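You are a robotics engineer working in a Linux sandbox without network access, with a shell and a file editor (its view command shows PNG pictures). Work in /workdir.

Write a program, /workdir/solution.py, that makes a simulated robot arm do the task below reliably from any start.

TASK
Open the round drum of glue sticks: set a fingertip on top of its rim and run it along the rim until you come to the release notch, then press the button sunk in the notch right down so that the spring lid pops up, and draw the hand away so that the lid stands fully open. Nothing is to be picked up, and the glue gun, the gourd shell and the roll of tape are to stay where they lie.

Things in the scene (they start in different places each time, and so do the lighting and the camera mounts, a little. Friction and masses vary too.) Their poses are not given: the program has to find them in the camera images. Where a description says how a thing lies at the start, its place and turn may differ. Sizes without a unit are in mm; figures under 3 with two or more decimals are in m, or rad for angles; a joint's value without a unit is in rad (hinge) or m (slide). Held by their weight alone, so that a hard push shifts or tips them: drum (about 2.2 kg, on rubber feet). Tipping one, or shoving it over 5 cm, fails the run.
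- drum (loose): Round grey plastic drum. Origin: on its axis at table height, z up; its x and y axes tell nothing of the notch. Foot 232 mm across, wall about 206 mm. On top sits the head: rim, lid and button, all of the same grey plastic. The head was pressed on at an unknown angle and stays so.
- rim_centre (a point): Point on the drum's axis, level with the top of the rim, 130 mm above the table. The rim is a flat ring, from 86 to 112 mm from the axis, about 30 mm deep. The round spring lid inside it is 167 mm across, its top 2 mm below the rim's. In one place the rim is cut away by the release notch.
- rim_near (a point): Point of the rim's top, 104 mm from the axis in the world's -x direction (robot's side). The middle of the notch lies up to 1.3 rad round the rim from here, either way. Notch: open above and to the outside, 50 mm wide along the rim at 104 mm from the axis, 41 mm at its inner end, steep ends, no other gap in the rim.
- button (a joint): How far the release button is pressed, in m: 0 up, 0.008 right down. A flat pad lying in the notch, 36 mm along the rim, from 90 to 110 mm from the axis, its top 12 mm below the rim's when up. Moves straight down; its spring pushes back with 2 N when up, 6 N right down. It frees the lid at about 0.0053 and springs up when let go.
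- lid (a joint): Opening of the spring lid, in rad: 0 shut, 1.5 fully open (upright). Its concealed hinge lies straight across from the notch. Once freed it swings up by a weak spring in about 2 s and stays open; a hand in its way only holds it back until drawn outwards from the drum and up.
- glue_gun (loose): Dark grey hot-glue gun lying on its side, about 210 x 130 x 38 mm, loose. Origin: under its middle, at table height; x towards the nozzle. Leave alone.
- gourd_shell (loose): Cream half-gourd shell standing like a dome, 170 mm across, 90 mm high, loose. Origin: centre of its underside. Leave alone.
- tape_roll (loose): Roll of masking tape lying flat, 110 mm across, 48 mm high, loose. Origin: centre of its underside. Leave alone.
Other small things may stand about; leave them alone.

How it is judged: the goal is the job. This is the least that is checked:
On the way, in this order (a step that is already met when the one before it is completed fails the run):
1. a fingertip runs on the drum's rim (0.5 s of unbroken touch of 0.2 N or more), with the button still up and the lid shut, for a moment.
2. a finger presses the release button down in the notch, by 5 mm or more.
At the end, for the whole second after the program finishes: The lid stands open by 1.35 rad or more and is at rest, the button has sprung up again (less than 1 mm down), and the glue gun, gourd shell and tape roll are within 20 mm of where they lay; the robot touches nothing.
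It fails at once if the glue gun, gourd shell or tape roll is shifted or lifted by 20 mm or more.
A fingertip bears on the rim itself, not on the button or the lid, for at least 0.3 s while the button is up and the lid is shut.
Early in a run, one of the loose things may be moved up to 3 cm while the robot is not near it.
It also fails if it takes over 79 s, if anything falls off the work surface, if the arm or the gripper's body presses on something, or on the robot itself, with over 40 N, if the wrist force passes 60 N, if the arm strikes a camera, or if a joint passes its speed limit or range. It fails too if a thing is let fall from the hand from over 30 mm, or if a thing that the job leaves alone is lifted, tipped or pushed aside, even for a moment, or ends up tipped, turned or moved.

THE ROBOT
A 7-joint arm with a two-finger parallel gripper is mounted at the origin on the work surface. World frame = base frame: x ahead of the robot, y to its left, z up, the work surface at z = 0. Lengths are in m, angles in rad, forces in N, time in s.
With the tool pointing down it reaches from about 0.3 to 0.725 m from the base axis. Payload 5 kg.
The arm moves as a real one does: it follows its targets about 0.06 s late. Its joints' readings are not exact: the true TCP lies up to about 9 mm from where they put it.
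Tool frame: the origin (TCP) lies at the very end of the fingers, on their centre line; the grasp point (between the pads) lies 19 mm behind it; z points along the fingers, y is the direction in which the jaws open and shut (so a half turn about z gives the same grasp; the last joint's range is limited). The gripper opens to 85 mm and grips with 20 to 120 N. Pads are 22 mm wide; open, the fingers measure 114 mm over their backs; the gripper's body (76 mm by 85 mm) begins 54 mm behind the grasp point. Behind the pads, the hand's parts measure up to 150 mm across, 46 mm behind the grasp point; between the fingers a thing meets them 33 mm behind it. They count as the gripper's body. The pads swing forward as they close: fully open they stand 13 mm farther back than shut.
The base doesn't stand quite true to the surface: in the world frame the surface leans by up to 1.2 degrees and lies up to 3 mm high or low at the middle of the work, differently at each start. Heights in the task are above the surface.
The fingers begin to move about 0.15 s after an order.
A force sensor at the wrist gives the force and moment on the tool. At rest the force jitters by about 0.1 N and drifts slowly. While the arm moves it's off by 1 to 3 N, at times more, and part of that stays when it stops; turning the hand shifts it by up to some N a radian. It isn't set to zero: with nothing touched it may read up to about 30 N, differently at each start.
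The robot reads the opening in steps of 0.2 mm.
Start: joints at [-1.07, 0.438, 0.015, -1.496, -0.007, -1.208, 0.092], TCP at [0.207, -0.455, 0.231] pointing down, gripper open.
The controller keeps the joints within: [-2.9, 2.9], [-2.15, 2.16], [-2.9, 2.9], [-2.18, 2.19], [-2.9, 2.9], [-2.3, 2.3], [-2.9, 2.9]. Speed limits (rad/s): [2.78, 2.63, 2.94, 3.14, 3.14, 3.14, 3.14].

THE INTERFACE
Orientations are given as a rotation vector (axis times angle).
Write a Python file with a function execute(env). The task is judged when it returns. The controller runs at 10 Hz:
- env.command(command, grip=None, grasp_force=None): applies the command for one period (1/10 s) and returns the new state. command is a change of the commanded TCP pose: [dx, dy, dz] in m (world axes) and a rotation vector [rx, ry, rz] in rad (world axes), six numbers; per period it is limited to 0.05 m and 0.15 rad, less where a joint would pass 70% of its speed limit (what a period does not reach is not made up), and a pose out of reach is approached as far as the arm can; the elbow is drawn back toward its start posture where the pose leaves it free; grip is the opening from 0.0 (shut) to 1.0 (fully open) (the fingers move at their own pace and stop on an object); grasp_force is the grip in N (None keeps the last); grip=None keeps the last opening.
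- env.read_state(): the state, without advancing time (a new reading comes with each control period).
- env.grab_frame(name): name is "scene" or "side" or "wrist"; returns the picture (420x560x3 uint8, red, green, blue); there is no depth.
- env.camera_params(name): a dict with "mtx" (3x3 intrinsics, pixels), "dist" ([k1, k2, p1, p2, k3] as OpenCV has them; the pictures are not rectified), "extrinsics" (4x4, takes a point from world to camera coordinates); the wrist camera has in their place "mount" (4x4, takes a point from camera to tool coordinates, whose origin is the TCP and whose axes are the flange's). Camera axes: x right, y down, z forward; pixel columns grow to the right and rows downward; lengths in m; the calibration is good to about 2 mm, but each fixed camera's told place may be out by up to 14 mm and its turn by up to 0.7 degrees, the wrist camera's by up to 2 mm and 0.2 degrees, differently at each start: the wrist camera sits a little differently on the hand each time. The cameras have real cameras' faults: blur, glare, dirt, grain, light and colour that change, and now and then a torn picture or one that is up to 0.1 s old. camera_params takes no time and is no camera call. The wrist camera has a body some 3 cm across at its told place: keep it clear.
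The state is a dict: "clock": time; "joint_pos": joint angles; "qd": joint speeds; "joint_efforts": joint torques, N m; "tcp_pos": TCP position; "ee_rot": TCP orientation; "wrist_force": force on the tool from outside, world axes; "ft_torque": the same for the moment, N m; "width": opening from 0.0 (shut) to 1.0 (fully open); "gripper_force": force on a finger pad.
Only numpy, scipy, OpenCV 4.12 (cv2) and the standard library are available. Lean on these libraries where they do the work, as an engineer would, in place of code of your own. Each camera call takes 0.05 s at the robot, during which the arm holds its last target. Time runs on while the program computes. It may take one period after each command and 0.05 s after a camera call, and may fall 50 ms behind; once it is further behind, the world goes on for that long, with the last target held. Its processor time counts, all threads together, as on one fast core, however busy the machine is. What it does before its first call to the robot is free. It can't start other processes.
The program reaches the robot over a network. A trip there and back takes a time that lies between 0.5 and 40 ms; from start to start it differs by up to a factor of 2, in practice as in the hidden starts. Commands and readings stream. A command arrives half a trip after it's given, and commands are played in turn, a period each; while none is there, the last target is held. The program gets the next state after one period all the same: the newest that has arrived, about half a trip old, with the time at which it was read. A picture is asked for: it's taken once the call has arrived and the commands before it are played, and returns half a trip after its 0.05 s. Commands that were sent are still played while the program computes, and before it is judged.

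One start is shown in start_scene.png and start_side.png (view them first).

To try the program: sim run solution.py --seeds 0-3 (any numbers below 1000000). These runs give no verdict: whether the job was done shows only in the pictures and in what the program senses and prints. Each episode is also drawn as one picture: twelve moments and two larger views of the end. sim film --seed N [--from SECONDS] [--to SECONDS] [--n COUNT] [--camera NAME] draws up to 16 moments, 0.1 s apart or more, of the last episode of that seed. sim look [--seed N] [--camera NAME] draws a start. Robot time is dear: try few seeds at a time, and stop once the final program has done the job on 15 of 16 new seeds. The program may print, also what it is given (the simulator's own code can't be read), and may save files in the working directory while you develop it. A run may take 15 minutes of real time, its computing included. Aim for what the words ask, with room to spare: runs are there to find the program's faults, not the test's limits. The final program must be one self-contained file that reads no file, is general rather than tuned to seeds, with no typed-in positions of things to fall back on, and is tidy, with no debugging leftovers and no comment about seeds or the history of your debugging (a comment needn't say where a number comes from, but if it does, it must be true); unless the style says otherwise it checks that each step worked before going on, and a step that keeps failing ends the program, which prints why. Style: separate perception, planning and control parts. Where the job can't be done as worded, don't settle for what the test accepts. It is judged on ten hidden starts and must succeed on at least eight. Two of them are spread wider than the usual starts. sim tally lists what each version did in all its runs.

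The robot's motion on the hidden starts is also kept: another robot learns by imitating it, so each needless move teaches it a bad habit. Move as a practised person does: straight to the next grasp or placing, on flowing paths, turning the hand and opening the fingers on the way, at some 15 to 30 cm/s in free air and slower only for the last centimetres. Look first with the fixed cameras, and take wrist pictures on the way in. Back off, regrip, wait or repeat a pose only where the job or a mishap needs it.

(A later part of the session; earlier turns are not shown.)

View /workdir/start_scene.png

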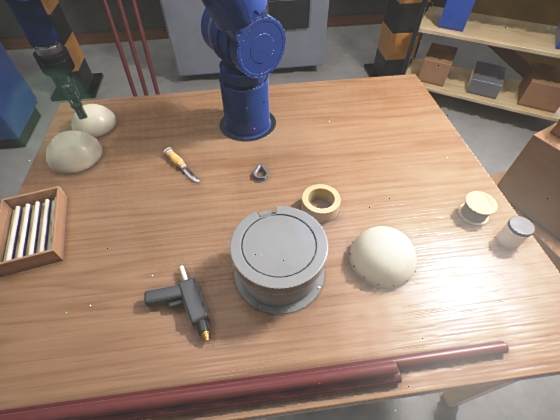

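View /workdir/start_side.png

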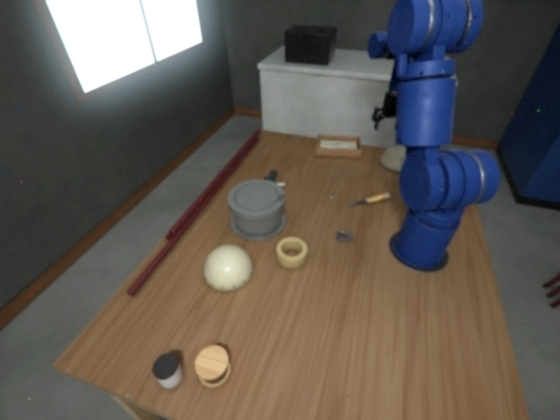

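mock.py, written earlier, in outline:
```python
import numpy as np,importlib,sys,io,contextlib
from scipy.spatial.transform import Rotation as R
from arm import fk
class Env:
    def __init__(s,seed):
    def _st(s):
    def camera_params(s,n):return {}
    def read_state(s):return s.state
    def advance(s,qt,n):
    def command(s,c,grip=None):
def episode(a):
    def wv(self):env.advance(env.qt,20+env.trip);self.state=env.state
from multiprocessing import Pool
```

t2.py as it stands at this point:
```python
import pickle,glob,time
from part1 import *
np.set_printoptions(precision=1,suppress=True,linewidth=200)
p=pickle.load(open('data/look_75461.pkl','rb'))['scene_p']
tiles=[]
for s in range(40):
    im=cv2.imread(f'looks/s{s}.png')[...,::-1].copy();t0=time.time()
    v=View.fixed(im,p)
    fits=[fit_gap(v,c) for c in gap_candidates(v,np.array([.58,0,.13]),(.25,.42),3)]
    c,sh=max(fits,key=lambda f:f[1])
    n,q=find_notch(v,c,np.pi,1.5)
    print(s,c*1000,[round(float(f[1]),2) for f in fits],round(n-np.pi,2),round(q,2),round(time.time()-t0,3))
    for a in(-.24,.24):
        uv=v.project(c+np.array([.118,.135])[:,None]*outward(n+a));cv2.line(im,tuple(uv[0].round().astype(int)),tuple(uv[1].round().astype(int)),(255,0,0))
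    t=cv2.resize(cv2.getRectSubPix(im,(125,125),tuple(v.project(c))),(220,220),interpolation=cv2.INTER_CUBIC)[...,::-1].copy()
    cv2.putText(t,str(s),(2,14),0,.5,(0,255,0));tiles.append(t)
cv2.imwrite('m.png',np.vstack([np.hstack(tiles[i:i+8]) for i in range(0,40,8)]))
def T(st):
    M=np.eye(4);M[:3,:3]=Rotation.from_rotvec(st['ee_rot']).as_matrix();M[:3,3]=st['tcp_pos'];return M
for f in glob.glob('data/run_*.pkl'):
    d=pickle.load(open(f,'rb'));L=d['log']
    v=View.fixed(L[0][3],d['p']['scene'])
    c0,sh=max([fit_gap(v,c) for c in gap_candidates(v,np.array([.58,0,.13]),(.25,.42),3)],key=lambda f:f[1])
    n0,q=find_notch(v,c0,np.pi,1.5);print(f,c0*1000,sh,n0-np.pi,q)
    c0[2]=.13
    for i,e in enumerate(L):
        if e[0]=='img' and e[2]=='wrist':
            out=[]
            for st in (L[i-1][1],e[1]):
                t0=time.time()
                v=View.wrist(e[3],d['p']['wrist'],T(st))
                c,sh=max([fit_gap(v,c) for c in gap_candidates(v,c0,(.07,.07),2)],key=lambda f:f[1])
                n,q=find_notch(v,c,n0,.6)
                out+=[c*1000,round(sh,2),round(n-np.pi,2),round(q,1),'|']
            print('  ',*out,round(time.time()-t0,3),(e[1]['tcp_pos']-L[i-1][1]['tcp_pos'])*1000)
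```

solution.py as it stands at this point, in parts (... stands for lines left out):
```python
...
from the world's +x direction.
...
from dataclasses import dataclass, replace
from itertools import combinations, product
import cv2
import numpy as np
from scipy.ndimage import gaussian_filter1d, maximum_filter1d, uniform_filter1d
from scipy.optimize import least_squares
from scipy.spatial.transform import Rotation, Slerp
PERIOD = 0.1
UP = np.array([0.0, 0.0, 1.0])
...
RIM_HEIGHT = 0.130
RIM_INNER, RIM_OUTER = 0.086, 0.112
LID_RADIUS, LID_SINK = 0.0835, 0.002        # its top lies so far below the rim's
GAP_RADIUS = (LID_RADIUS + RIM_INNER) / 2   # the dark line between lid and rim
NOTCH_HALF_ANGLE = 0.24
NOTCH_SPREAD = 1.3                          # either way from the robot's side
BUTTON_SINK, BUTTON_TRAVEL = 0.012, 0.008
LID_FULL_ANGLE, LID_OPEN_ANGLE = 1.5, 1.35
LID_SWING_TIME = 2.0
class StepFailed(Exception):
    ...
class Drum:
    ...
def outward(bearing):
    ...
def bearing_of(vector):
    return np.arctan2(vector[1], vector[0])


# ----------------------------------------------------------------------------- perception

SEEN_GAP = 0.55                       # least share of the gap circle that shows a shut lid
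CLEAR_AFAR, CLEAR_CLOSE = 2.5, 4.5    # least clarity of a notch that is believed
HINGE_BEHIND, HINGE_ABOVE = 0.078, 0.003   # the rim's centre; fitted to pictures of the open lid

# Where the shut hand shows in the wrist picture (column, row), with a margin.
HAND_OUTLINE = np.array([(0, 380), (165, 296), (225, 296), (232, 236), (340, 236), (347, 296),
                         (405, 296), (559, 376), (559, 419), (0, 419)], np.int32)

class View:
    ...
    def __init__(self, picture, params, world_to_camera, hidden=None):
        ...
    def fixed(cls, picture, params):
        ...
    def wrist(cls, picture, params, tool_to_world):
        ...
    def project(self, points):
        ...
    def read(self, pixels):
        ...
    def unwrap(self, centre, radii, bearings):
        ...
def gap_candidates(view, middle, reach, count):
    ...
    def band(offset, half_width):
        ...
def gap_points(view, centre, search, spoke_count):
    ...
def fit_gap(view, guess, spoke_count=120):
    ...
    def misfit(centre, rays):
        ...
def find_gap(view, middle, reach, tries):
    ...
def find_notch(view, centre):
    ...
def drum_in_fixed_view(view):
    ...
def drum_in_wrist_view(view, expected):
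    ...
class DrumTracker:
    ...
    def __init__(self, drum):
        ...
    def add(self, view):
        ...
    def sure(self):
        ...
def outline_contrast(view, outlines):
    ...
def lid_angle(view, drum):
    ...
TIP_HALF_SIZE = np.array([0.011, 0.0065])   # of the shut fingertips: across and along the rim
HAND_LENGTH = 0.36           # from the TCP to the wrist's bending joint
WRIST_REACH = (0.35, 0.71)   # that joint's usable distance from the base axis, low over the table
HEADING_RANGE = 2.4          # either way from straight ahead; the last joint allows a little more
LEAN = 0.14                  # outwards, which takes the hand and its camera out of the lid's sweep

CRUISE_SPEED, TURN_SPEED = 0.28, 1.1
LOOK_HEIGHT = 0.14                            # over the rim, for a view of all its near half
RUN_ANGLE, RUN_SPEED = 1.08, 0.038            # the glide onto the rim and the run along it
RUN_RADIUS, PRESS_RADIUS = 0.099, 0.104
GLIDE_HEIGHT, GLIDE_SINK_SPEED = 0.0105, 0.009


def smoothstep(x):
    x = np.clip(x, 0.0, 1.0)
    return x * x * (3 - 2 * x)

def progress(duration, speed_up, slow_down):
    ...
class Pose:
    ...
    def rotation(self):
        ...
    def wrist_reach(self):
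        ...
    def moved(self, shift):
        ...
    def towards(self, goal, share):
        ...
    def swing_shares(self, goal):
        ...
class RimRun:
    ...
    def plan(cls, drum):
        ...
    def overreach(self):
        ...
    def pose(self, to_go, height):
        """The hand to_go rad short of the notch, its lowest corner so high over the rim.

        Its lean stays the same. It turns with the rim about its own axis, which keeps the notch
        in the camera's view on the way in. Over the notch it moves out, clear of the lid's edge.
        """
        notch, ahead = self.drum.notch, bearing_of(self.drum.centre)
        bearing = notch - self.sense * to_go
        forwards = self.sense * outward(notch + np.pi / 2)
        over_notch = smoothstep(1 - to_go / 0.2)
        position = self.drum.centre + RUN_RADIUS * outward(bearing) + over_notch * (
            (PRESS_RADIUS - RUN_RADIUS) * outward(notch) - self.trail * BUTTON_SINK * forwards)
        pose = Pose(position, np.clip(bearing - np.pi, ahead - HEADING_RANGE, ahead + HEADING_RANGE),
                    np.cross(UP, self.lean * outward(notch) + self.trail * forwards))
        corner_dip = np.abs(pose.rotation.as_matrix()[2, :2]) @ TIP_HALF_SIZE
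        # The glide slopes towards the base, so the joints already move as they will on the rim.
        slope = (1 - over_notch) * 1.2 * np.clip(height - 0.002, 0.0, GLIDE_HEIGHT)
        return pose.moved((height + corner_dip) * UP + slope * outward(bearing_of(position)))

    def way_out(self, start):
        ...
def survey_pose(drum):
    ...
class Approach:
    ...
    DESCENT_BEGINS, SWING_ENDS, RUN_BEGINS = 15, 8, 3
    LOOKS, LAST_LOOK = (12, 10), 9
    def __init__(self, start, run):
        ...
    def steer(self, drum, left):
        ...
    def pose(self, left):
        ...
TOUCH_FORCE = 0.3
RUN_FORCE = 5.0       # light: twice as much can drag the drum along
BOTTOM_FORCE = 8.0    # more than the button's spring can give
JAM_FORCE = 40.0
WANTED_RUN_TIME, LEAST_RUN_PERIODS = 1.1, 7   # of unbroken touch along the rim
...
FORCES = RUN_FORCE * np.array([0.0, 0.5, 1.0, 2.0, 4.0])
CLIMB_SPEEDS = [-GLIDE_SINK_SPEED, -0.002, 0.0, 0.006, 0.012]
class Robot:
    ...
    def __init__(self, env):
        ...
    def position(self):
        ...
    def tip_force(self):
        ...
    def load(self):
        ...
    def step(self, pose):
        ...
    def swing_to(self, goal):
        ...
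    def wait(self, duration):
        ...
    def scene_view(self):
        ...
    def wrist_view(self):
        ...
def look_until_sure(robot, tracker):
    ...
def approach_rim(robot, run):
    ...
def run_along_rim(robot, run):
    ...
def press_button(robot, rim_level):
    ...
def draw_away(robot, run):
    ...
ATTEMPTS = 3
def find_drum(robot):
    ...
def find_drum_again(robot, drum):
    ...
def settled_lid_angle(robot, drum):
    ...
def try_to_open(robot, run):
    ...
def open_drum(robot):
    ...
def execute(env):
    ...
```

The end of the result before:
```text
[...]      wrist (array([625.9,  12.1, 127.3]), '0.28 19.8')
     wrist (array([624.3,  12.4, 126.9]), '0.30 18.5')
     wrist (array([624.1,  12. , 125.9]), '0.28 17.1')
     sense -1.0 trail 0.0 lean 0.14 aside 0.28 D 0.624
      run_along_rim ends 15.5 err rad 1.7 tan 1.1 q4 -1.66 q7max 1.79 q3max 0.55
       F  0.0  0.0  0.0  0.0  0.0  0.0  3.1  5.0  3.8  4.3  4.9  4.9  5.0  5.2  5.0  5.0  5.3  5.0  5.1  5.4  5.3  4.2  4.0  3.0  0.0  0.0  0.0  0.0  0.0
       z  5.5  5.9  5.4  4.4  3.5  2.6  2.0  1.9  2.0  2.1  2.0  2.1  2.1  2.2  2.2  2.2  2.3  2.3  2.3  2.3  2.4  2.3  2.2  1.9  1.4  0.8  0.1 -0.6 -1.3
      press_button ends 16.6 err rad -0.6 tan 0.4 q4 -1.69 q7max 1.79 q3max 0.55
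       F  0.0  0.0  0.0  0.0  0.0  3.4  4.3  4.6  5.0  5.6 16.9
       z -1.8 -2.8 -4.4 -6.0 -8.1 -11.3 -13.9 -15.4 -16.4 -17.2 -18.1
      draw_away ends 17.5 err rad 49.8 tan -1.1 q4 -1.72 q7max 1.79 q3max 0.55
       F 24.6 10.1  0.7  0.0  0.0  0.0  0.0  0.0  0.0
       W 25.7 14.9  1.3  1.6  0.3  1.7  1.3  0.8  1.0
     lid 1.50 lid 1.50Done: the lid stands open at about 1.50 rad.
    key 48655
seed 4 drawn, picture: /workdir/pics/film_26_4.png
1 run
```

```bash
cd /workdir; sed -i 's/GLIDE_SINK_SPEED = 0.0105, 0.009/GLIDE_SINK_SPEED = 0.0115, 0.009/' solution.py; cp solution.py sol_t.py; export OMP_NUM_THREADS=1; python3 -c "
import mock;mock.bench({},600,True)"
```

View /workdir/pics/film_25_13.png

```text
{} 
   fails 1 peak [ 7. 11. 28.] longest [0.23 1.19 1.34] arc [ 3. 31. 43.] drag [0. 6.] broken 46 press 34.0 t 9.6
539 aside -0.00 out 0 D 0.54 the fingertips did not keep touch with the rim 12 0 0 24 12 1 2 14 0 0 24 7
20 aside -0.66 out 0 D 0.62  6 3 4 5 5 5 1 0 0 0 4 3 1 2 3 3 3 3 4
356 aside -0.18 out 0 D 0.62  5 7 6 3 1 1 2 4 4 4 4 4 4 4
32 aside -1.59 out 0 D 0.64  2 3 3 7 3 5 7 7 8 2 0 0 0 0 0 3 4 4
309 aside -1.45 out 0 D 0.68  6 3 5 6 6 6 6 6 6 6 6 6 6 6 6 6 5
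568 aside 0.13 out 0 D 0.60  6 11 9 6 5 6 5 4 4 5 5
539 aside -0.00 out 0 D 0.54 the fingertips did not keep touch with the rim 12 0 0 24 12 1 2 14 0 0 24 7
438 aside 1.74 out 0 D 0.52  12 19 21 10 4 2 2 2 3 4 4
109 aside 1.42 out 0 D 0.66  3 4 13 8 6 5 5 4 3 3 4 4 4 4
307 aside 0.03 out 0 D 0.51  12 11 5 4 7 8 4 4 6 7 3 3 5 7
322 aside -0.02 out 0 D 0.49  14 9 3 3 5 7 4 4 6 4 5 5
```

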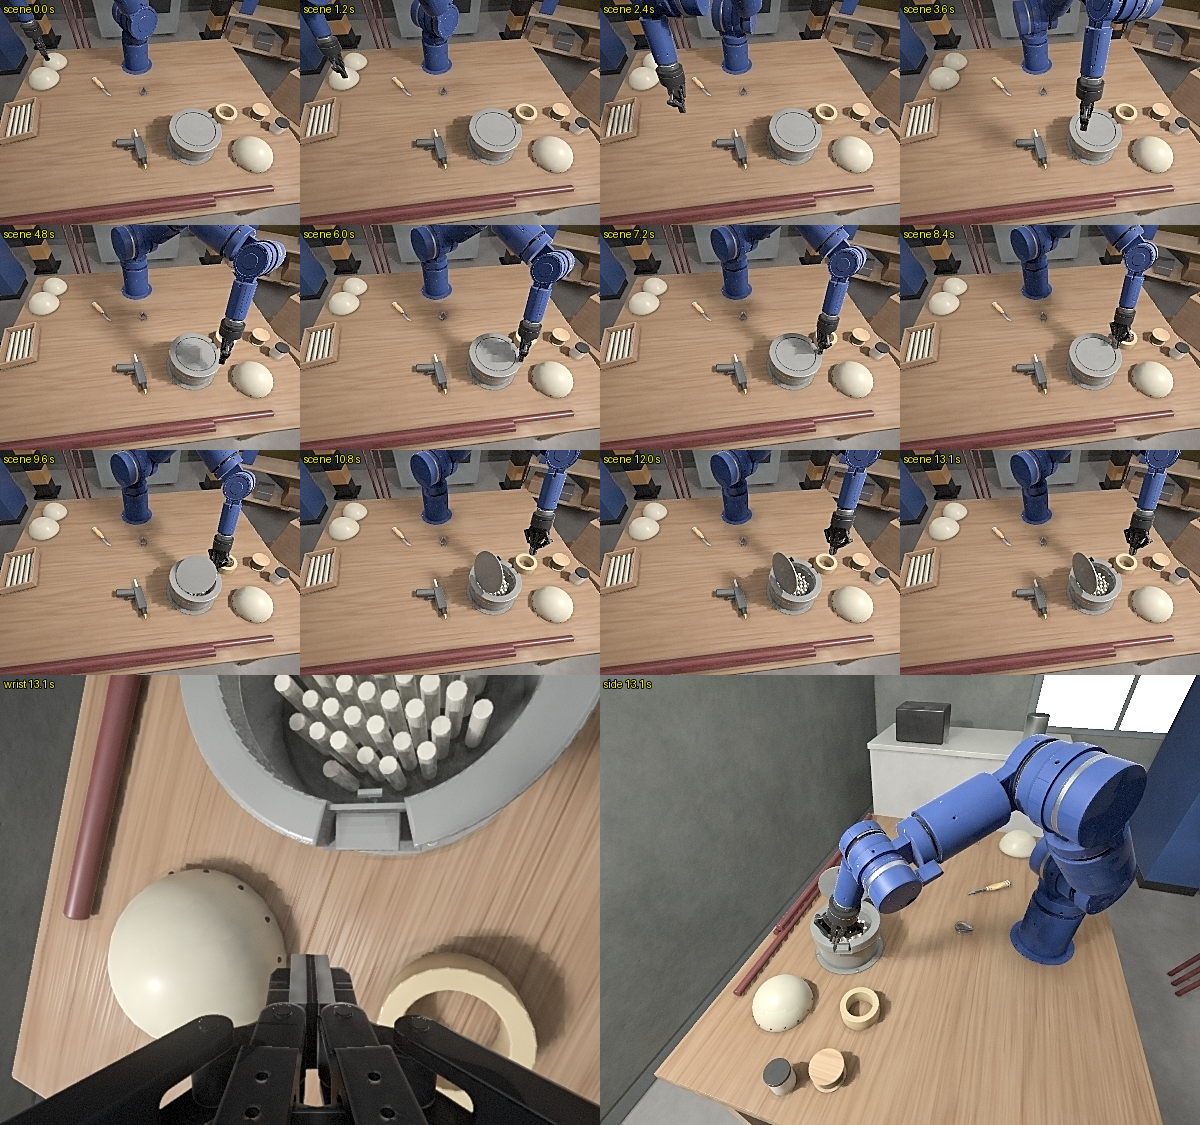

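```bash
cd /workdir; for s in $(seq 40 159); do p=$(sim look --seed $s | awk '{print $2}'); mv $p looks/s$s.png; done; cat > t2.py <<'E'
import pickle
from solution import *
p=pickle.load(open('data/look_75461.pkl','rb'))['scene_p']
res=[]
for s in range(160):
    im=cv2.imread(f'looks/s{s}.png')[...,::-1].copy();v=View.fixed(im,p)
    fits=sorted([fit_gap(v,c) for c in gap_candidates(v,np.array([.57,0,.13]),(.27,.45),4)],key=lambda f:-f[1])
    c,sh=fits[0];n,q=find_notch(v,c)
    other=max([f[1] for f in fits if np.linalg.norm(f[0][:2]-c[:2])>.04],default=0)
    for a in(-.24,.24):
        uv=v.project(c+np.array([.118,.135])[:,None]*outward(n+a));cv2.line(im,tuple(uv[0].round().astype(int)),tuple(uv[1].round().astype(int)),(255,0,0))
    t=cv2.resize(cv2.getRectSubPix(im,(125,125),tuple(v.project(c))),(220,220),interpolation=cv2.INTER_CUBIC)[...,::-1].copy()
    cv2.putText(t,'%d sh%.2f/%.2f q%.1f'%(s,sh,other,q),(2,14),0,.5,(0,255,0));res.append((sh,q,t,other))
print(np.sort([r[0] for r in res])[:12].round(2),np.sort([r[3] for r in res])[-5:].round(2),np.sort([r[1] for r in res])[:24].round(1))
tiles=[r[2] for r in sorted(res,key=lambda r:r[0])[:8]+sorted(res,key=lambda r:r[1])[:24]]
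cv2.imwrite('m.png',np.vstack([np.hstack(tiles[i:i+8]) for i in range(0,32,8)]))
E
python3 t2.py; awk 'length>100{print FILENAME": "FNR}' solution.py
```

View /workdir/m.png

```text
[0.65 0.69 0.7  0.7  0.71 0.72 0.72 0.72 0.74 0.76 0.77 0.78] [0.49 0.51 0.51 0.51 0.52] [1.4 1.5 1.5 1.6 2.1 2.2 2.2 2.3 2.3 2.4 2.5 2.6 2.8 2.8 3.  3.1 3.1 3.1
 3.1 3.2 3.3 3.3 3.4 3.5]
solution.py: 385
```

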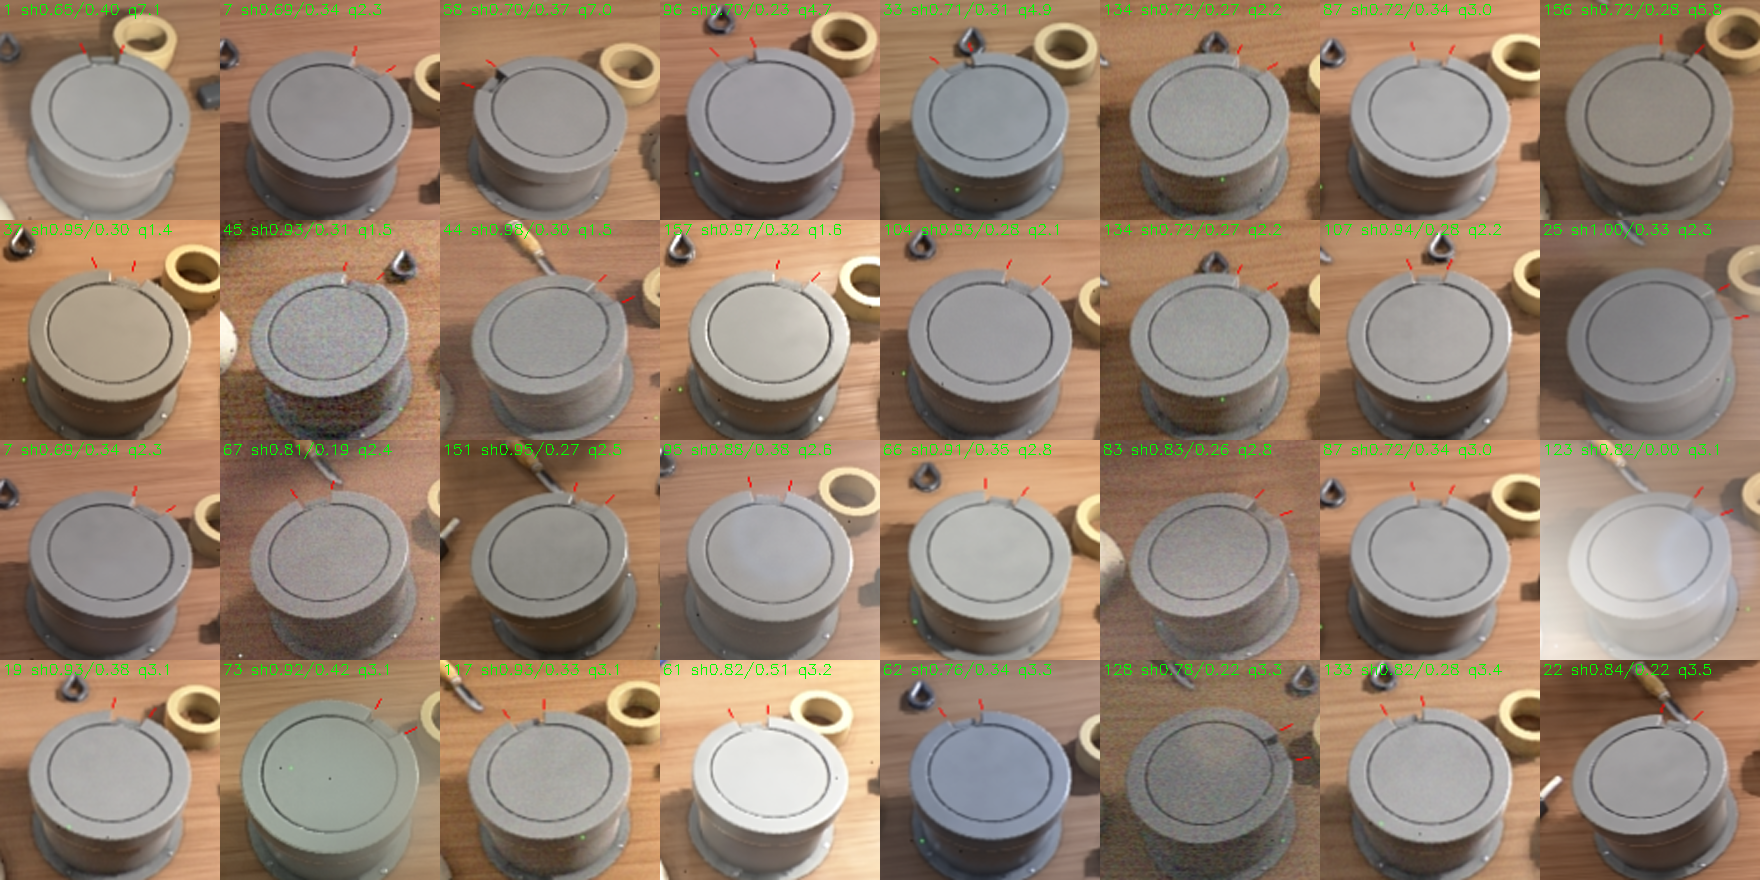

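```bash
cd /workdir; python3 - <<'E'
s=open('solution.py').read()
s=s.replace("CLEAR_AFAR, CLEAR_CLOSE = 2.5, 4.5","CLEAR_AFAR, CLEAR_CLOSE = 2.0, 4.5")
s=s.replace('''        pose = Pose(position, np.clip(bearing - np.pi, ahead - HEADING_RANGE, ahead + HEADING_RANGE),
                    np.cross(UP, self.lean * outward(notch) + self.trail * forwards))
''','''        heading = np.clip(bearing - np.pi, ahead - HEADING_RANGE, ahead + HEADING_RANGE)
        tilt = np.cross(UP, self.lean * outward(notch) + self.trail * forwards)
        pose = Pose(position, heading, tilt)
''')
open('solution.py','w').write(s)
E
awk 'length>100{print FILENAME": "FNR}' solution.py; sed -n 280,445p solution.py; sim run solution.py --seeds 1000-1007
```

```text

# ------------------------------------------------------------------------------- planning

TIP_HALF_SIZE = np.array([0.011, 0.0065])   # of the shut fingertips: across and along the rim
HAND_LENGTH = 0.36           # from the TCP to the wrist's bending joint
WRIST_REACH = (0.35, 0.71)   # that joint's usable distance from the base axis, low over the table
HEADING_RANGE = 2.4          # either way from straight ahead; the last joint allows a little more
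LEAN = 0.14                  # outwards, which takes the hand and its camera out of the lid's sweep

CRUISE_SPEED, TURN_SPEED = 0.28, 1.1
LOOK_HEIGHT = 0.14                            # over the rim, for a view of all its near half
RUN_ANGLE, RUN_SPEED = 1.08, 0.038            # the glide onto the rim and the run along it
RUN_RADIUS, PRESS_RADIUS = 0.099, 0.104
GLIDE_HEIGHT, GLIDE_SINK_SPEED = 0.0115, 0.009


def smoothstep(x):
    x = np.clip(x, 0.0, 1.0)
    return x * x * (3 - 2 * x)


def progress(duration, speed_up, slow_down):
    """Share of the way, up to 1, after each period of a move with eased ends."""
    t = (np.arange(round(duration / PERIOD)) + 0.5) * PERIOD
    speed = smoothstep(t / speed_up) * smoothstep(t[::-1] / slow_down)
    return np.cumsum(speed) / speed.sum()


@dataclass
class Pose:
    position: np.ndarray   # of the TCP
    heading: float         # bearing of the hand's camera side; not wrapped, as the wrist can't be
    tilt: np.ndarray       # level rotation vector that leans the hand from pointing down

    @property
    def rotation(self):
        return Rotation.from_rotvec(self.tilt) * Rotation.from_euler("ZX", [self.heading, np.pi])

    @property
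    def wrist_reach(self):
        wrist = self.position - HAND_LENGTH * self.rotation.as_matrix()[:, 2]
        return np.hypot(*wrist[:2])

    def moved(self, shift):
        return replace(self, position=self.position + shift)

    def towards(self, goal, share):
        """A pose on the way to goal, swinging round the robot's base."""
        start, end = (np.array([np.hypot(*p[:2]), bearing_of(p), p[2]])
                      for p in (self.position, goal.position))
        reach, bearing, height = start + share * (end - start)
        return Pose(reach * outward(bearing) + height * UP,
                    self.heading + share * (goal.heading - self.heading),
                    self.tilt + share * (goal.tilt - self.tilt))

    def swing_shares(self, goal):
        """The share of the way to goal after each period, at a brisk pace."""
        way = np.array([self.towards(goal, s).position for s in np.linspace(0, 1, 10)])
        length = np.linalg.norm(np.diff(way, axis=0), axis=1).sum()
        turn = abs(goal.heading - self.heading)
        return progress(max(length / CRUISE_SPEED, turn / TURN_SPEED, 0.8) + 0.75, 0.6, 0.9)


@dataclass
class RimRun:
    """The hand's poses round the rim to the notch, and away from it."""

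    drum: Drum
    sense: float   # +1 anticlockwise, -1 clockwise, seen from above
    lean: float    # of the hand at the notch, outwards
    trail: float   # of the hand at the notch, forwards, so that the fingertips trail

    @classmethod
    def plan(cls, drum):
        """Choose the side to come from and the hand's lean: the first choice within reach.

        The finger is drawn towards the base. Pushed away from it, the tip tends to dig in; and
        where the run passes the rim's nearest point, joints reverse, stick and break the touch.
        """
        inwards = -np.copysign(1.0, drum.notch - np.pi - bearing_of(drum.centre))
        postures = sorted(product(np.linspace(LEAN, 0.02, 5), (0.0, 0.1, 0.2, 0.3)),
                          key=lambda posture: posture[1] / 2 - posture[0])
        choices = [cls(drum, sense, lean, trail)
                   for sense in (inwards, -inwards) for lean, trail in postures]
        return (next((run for run in choices if run.overreach() == 0), None)
                or min(choices, key=cls.overreach))

    def overreach(self):
        """How far the run would take the wrist out of its reach, either way."""
        reach = [self.pose(share * (RUN_ANGLE + 0.1), share * GLIDE_HEIGHT).wrist_reach
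                 for share in (0.0, 0.5, 1.0)]
        return max(WRIST_REACH[0] - min(reach), max(reach) - WRIST_REACH[1], 0.0)

    def pose(self, to_go, height):
        """The hand to_go rad short of the notch, its lowest corner so high over the rim.

        Its lean stays the same. It turns with the rim about its own axis, which keeps the notch
        in the camera's view on the way in. Over the notch it moves out, clear of the lid's edge.
        """
        notch, ahead = self.drum.notch, bearing_of(self.drum.centre)
        bearing = notch - self.sense * to_go
        forwards = self.sense * outward(notch + np.pi / 2)
        over_notch = smoothstep(1 - to_go / 0.2)
        position = self.drum.centre + RUN_RADIUS * outward(bearing) + over_notch * (
            (PRESS_RADIUS - RUN_RADIUS) * outward(notch) - self.trail * BUTTON_SINK * forwards)
        heading = np.clip(bearing - np.pi, ahead - HEADING_RANGE, ahead + HEADING_RANGE)
        tilt = np.cross(UP, self.lean * outward(notch) + self.trail * forwards)
        pose = Pose(position, heading, tilt)
        corner_dip = np.abs(pose.rotation.as_matrix()[2, :2]) @ TIP_HALF_SIZE
        # The glide slopes towards the base, so the joints already move as they will on the rim.
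        slope = (1 - over_notch) * 1.2 * np.clip(height - 0.002, 0.0, GLIDE_HEIGHT)
        return pose.moved((height + corner_dip) * UP + slope * outward(bearing_of(position)))

    def way_out(self, start):
        """Poses from start outwards and up, out of the lid's way."""
        out = np.clip(np.hypot(*start.position[:2]) - 0.33, 0.02, 0.05)
        shift = out * outward(self.drum.notch) + 0.10 * UP
        overreach = max(start.moved(shift).wrist_reach - WRIST_REACH[1], 0.0)
        back = -overreach * outward(bearing_of(start.position))
        return [start.moved(share * shift + share ** 2 * back) for share in progress(0.9, 0.3, 0.5)]


def survey_pose(drum):
    """A pose from which the wrist camera sees all of the rim where the notch can be."""
    return RimRun.plan(replace(drum, notch=np.pi)).pose(0.0, LOOK_HEIGHT)


class Approach:
    """One flowing move from a pose at rest into the glide onto the rim.

    Its moments are counted in periods left until the glide begins.
    """

    DESCENT_BEGINS, SWING_ENDS, RUN_BEGINS = 15, 8, 3
    LOOKS, LAST_LOOK = (12, 10), 9

    def __init__(self, start, run):
        self.start, self.run = start, run
        self.shares = start.swing_shares(run.pose(RUN_ANGLE, LOOK_HEIGHT))
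        self.periods = len(self.shares) + self.SWING_ENDS

    def steer(self, drum, left):
        """Shift the goal part of the way to a new estimate; all of it when no period is left."""
        share, old = 2 / (left + 2), self.run.drum
        self.run.drum = replace(drum, centre=old.centre + share * (drum.centre - old.centre),
                                notch=old.notch + share * (drum.notch - old.notch))

    def pose(self, left):
        early = min(left, self.RUN_BEGINS) * PERIOD
        goal = self.run.pose(RUN_ANGLE + early * RUN_SPEED / RUN_RADIUS,
                             GLIDE_HEIGHT + early * GLIDE_SINK_SPEED)
        share = self.shares[min(self.periods - left, len(self.shares)) - 1]
        pose = self.start.towards(goal, share)
        high = np.interp(smoothstep(1.5 * share), [0, 1],
                         [self.start.position[2], RIM_HEIGHT + LOOK_HEIGHT])
        low = goal.position[2]
        pose.position[2] = low + (high - low) * smoothstep(left / self.DESCENT_BEGINS) ** 1.5
        return pose


# -------------------------------------------------------------------------------- control

TOUCH_FORCE = 0.3
RUN_FORCE = 5.0       # light: twice as much can drag the drum along
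BOTTOM_FORCE = 8.0    # more than the button's spring can give
JAM_FORCE = 40.0
seed 1000: ran (12.56 s)
  peaks (forces smoothed over 0.04 s; joint_speed as a share of its limit): {'wrist_N': 22.21, 'joint_speed': 0.22}
  printed:
    Done: the lid stands open at about 1.52 rad.
seed 1001: ran (11.52 s)
  peaks (forces smoothed over 0.04 s; joint_speed as a share of its limit): {'wrist_N': 20.92, 'joint_speed': 0.35}
  printed:
    Done: the lid stands open at about 1.54 rad.
seed 1002: ran (11.51 s)
  peaks (forces smoothed over 0.04 s; joint_speed as a share of its limit): {'wrist_N': 18.32, 'joint_speed': 0.33}
  printed:
    Done: the lid stands open at about 1.52 rad.
seed 1003: ran (12.62 s)
  peaks (forces smoothed over 0.04 s; joint_speed as a share of its limit): {'wrist_N': 17.64, 'joint_speed': 0.26}
  printed:
    Done: the lid stands open at about 1.50 rad.
seed 1004: ran (11.89 s)
  peaks (forces smoothed over 0.04 s; joint_speed as a share of its limit): {'wrist_N': 17.76, 'joint_speed': 0.24}
  printed:
    Done: the lid stands open at about 1.52 rad.
seed 1005: ran (12.75 s)
  peaks (forces smoothed over 0.04 s; joint_speed as a share of its limit): {'wrist_N': 16.77, 'joint_speed': 0.19}
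  printed:
    Done: the lid stands open at about 1.60 rad.
seed 1006: ran (12.02 s)
  peaks (forces smoothed over 0.04 s; joint_speed as a share of its limit): {'wrist_N': 22.95, 'joint_speed': 0.22}
  printed:
    Done: the lid stands open at about 1.50 rad.
seed 1007: ran (12.52 s)
  peaks (forces smoothed over 0.04 s; joint_speed as a share of its limit): {'wrist_N': 23.78, 'joint_speed': 0.21}
  printed:
    Done: the lid stands open at about 1.50 rad.
seed 1000 drawn, picture: /workdir/pics/film_34_1000.png
seed 1001 drawn, picture: /workdir/pics/film_34_1001.png
seed 1002 drawn, picture: /workdir/pics/film_34_1002.png
seed 1003 drawn, picture: /workdir/pics/film_34_1003.png
seed 1004 drawn, picture: /workdir/pics/film_34_1004.png
seed 1005 drawn, picture: /workdir/pics/film_34_1005.png
seed 1006 drawn, picture: /workdir/pics/film_34_1006.png
seed 1007 drawn, picture: /workdir/pics/film_34_1007.png
8 run
```

```bash
cd /workdir; sim run solution.py --seeds 1008-1015; python3 - <<'E'
import cv2,glob,numpy as np
for n,rng in(('a',range(1000,1008)),('b',range(1008,1016))):
    T=[]
    for s in rng:
        im=cv2.imread(sorted(glob.glob(f'pics/film_*_{s}.png'))[-1])
        a,b=im[0:225,0:300],im[450:675,900:1200]
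        d=cv2.convertScaleAbs(cv2.absdiff(a,b),alpha=3)
        T.append(np.hstack([a,b,d,cv2.resize(im[675:1125,:600],(300,225)),cv2.resize(im[675:1125,600:],(300,225))]))
    cv2.imwrite(f'm{n}.png',np.vstack(T))
E
sim tally | tail -20
```

View /workdir/ma.png

View /workdir/mb.png

```text
seed 1008: ran (13.02 s)
  peaks (forces smoothed over 0.04 s; joint_speed as a share of its limit): {'wrist_N': 22.52, 'joint_speed': 0.23}
  printed:
    Done: the lid stands open at about 1.50 rad.
seed 1009: ran (13.02 s)
  peaks (forces smoothed over 0.04 s; joint_speed as a share of its limit): {'wrist_N': 21.06, 'joint_speed': 0.24}
  printed:
    Done: the lid stands open at about 1.46 rad.
seed 1010: ran (12.62 s)
  peaks (forces smoothed over 0.04 s; joint_speed as a share of its limit): {'wrist_N': 14.97, 'joint_speed': 0.22}
  printed:
    Done: the lid stands open at about 1.48 rad.
seed 1011: ran (11.99 s)
  peaks (forces smoothed over 0.04 s; joint_speed as a share of its limit): {'wrist_N': 20.98, 'joint_speed': 0.3}
  printed:
    Done: the lid stands open at about 1.54 rad.
seed 1012: ran (12.32 s)
  peaks (forces smoothed over 0.04 s; joint_speed as a share of its limit): {'wrist_N': 22.61, 'joint_speed': 0.22}
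  printed:
    Done: the lid stands open at about 1.54 rad.
seed 1013: ran (12.52 s)
  peaks (forces smoothed over 0.04 s; joint_speed as a share of its limit): {'wrist_N': 24.73, 'joint_speed': 0.25}
  printed:
    Done: the lid stands open at about 1.48 rad.
seed 1014: ran (12.2 s)
  peaks (forces smoothed over 0.04 s; joint_speed as a share of its limit): {'wrist_N': 16.01, 'joint_speed': 0.23}
  printed:
    Done: the lid stands open at about 1.48 rad.
seed 1015: ran (12.51 s)
  peaks (forces smoothed over 0.04 s; joint_speed as a share of its limit): {'wrist_N': 25.94, 'joint_speed': 0.28}
  printed:
    Done: the lid stands open at about 1.54 rad.
seed 1008 drawn, picture: /workdir/pics/film_42_1008.png
seed 1009 drawn, picture: /workdir/pics/film_42_1009.png
seed 1010 drawn, picture: /workdir/pics/film_42_1010.png
seed 1011 drawn, picture: /workdir/pics/film_42_1011.png
seed 1012 drawn, picture: /workdir/pics/film_42_1012.png
seed 1013 drawn, picture: /workdir/pics/film_42_1013.png
seed 1014 drawn, picture: /workdir/pics/film_42_1014.png
seed 1015 drawn, picture: /workdir/pics/film_42_1015.png
8 run
version 1, probe0.py: 2 runs, on seeds 0-1; peak wrist force 0 N, highest fall 0 mm, largest shift of a thing to be left alone 0 mm
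version 2, dev.py: 3 runs, on seeds 0,3,12; peak wrist force 3 N, highest fall 0 mm, largest shift of a thing to be left alone 0 mm
version 3, dev.py: 1 runs, on seeds 2; peak wrist force 31 N, highest fall 0 mm, largest shift of a thing to be left alone 0 mm
version 4, dev.py: 1 runs, on seeds 2; peak wrist force 23 N, highest fall 0 mm, largest shift of a thing to be left alone 0 mm
version 5, dev.py: 1 runs, on seeds 2; peak wrist force 33 N, highest fall 0 mm, largest shift of a thing to be left alone 0 mm
version 6, dev.py: 2 runs, on seeds 2-3; peak wrist force 2 N, highest fall 0 mm, largest shift of a thing to be left alone 0 mm
version 7, dev.py: 2 runs, on seeds 2-3; peak wrist force 22 N, highest fall 0 mm, largest shift of a thing to be left alone 0 mm
version 8, dev.py: 6 runs, on seeds 0-1,5,12,22,37; peak wrist force 53 N, highest fall 0 mm, largest shift of a thing to be left alone 0 mm
version 9, dev.py: 6 runs, on seeds 1,5,13,22,27,37; peak wrist force 25 N, highest fall 0 mm, largest shift of a thing to be left alone 0 mm
version 10, dev.py: 1 runs, on seeds 13; peak wrist force 16 N, highest fall 0 mm, largest shift of a thing to be left alone 0 mm
version 11, dev2.py: 1 runs, on seeds 4; peak wrist force 26 N, highest fall 0 mm, largest shift of a thing to be left alone 0 mm
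version 12, solution.py as it stands: 16 runs, on seeds 1000-1015; peak wrist force 26 N, highest fall 0 mm, largest shift of a thing to be left alone 0 mm
```

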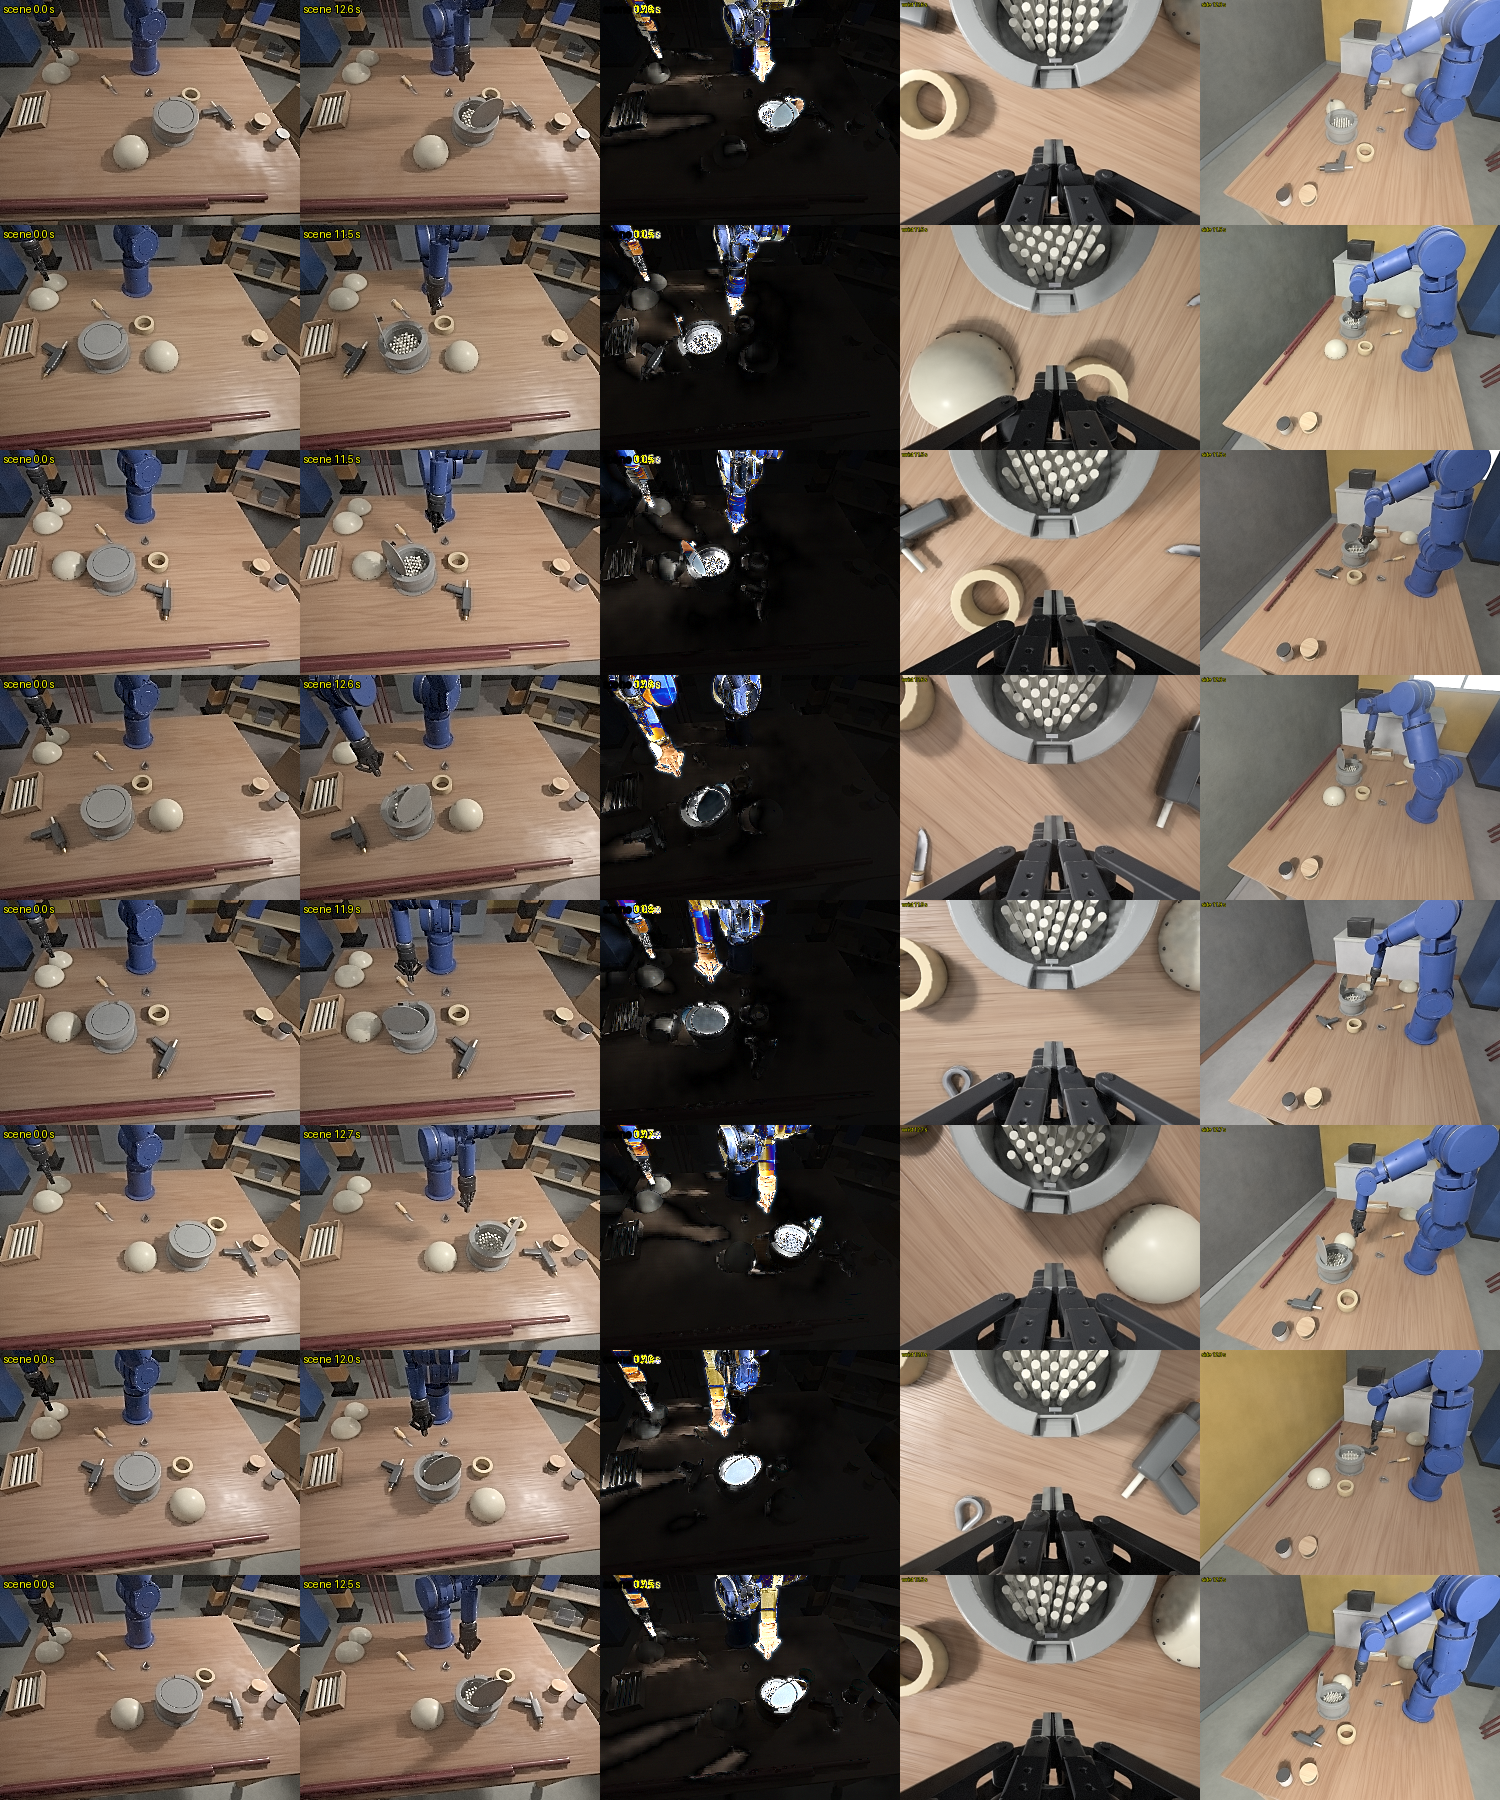

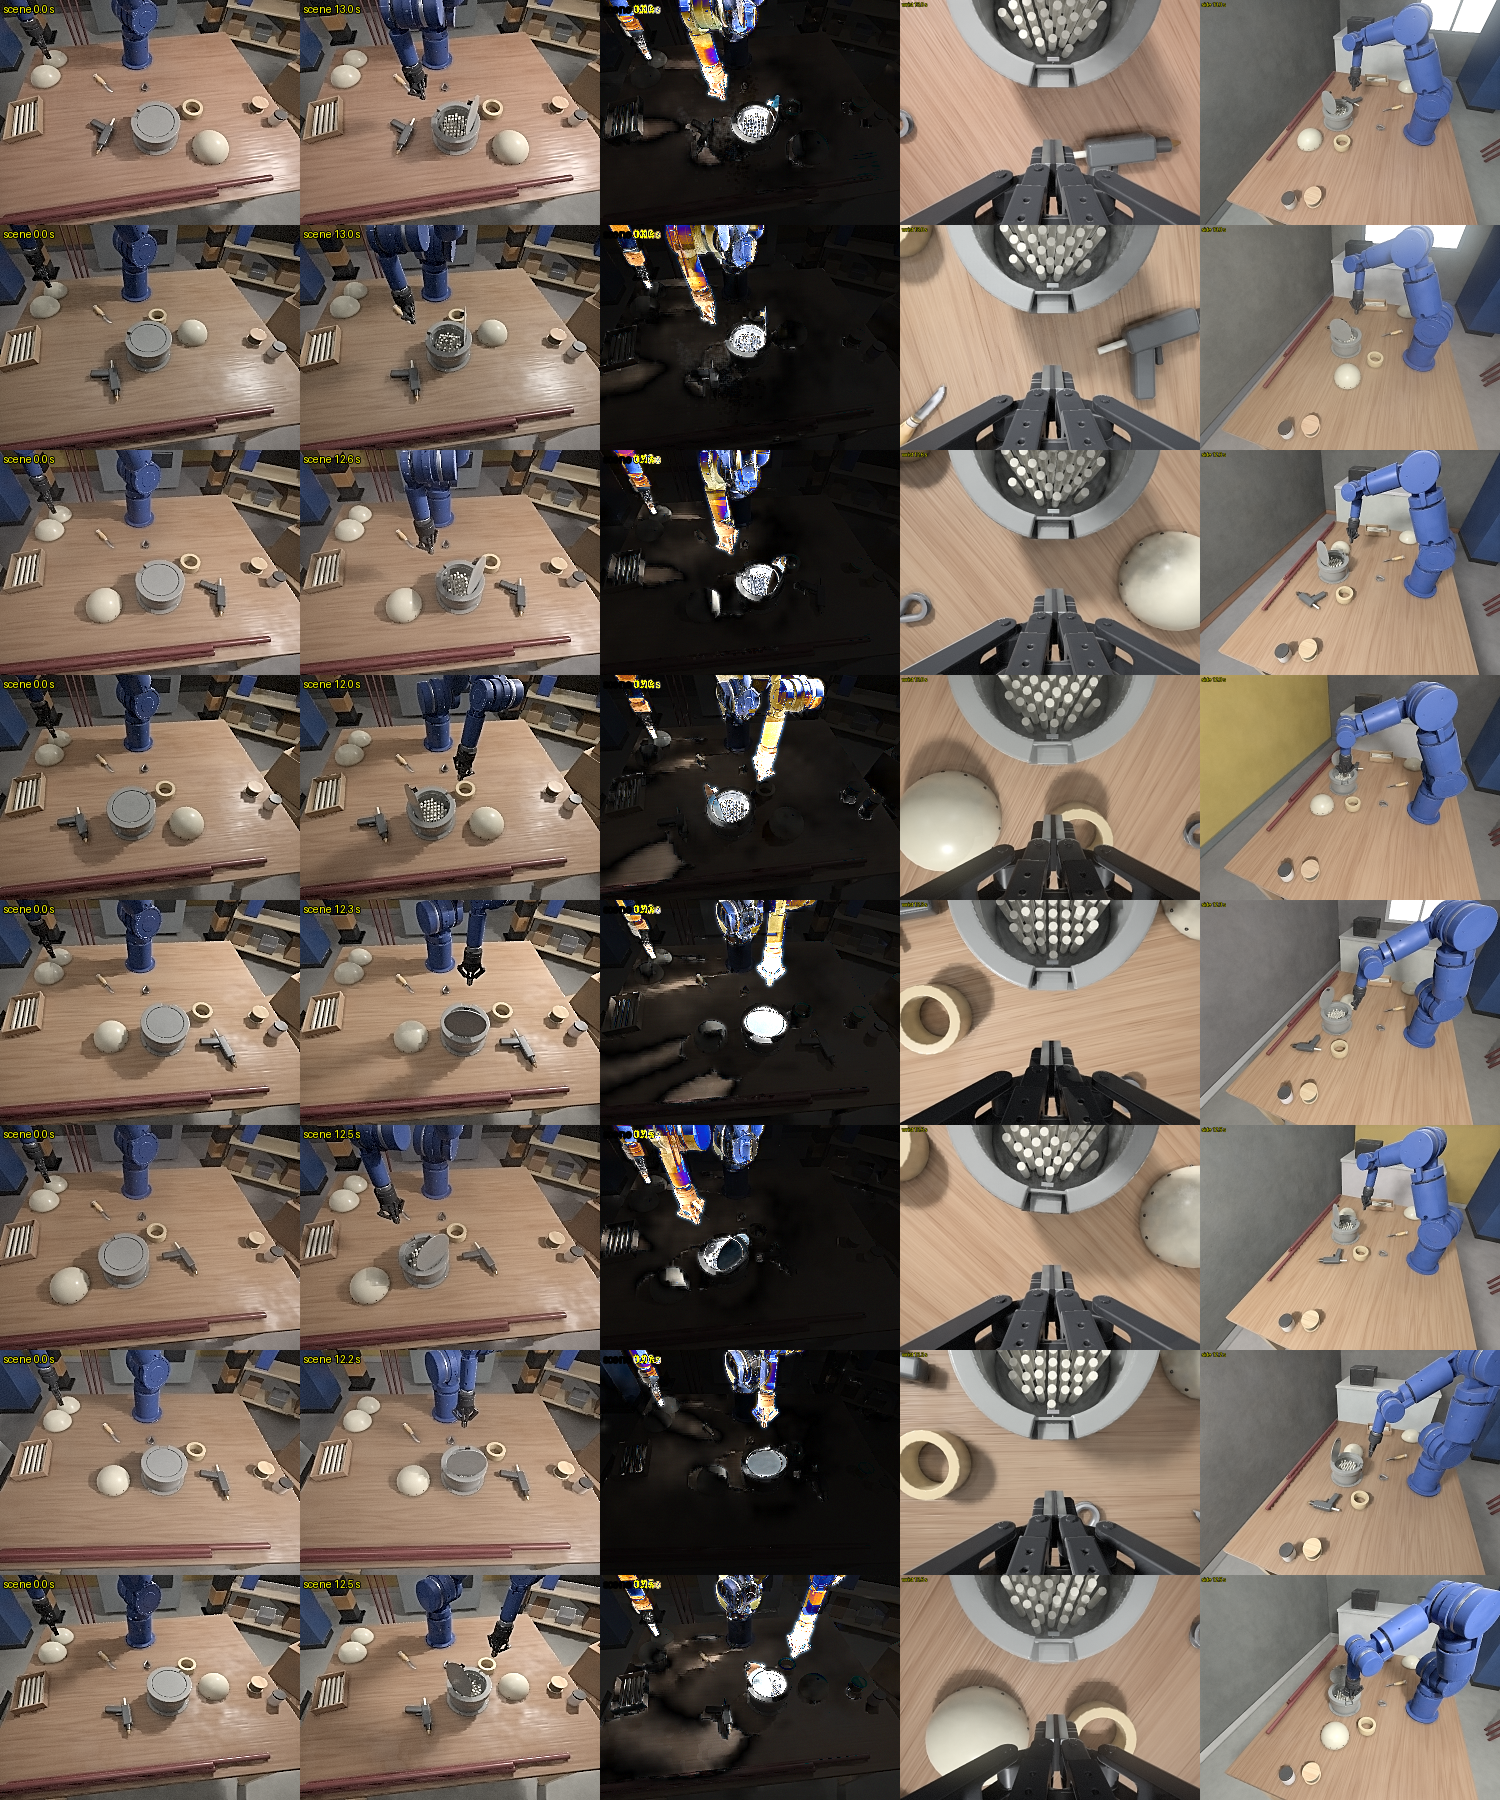

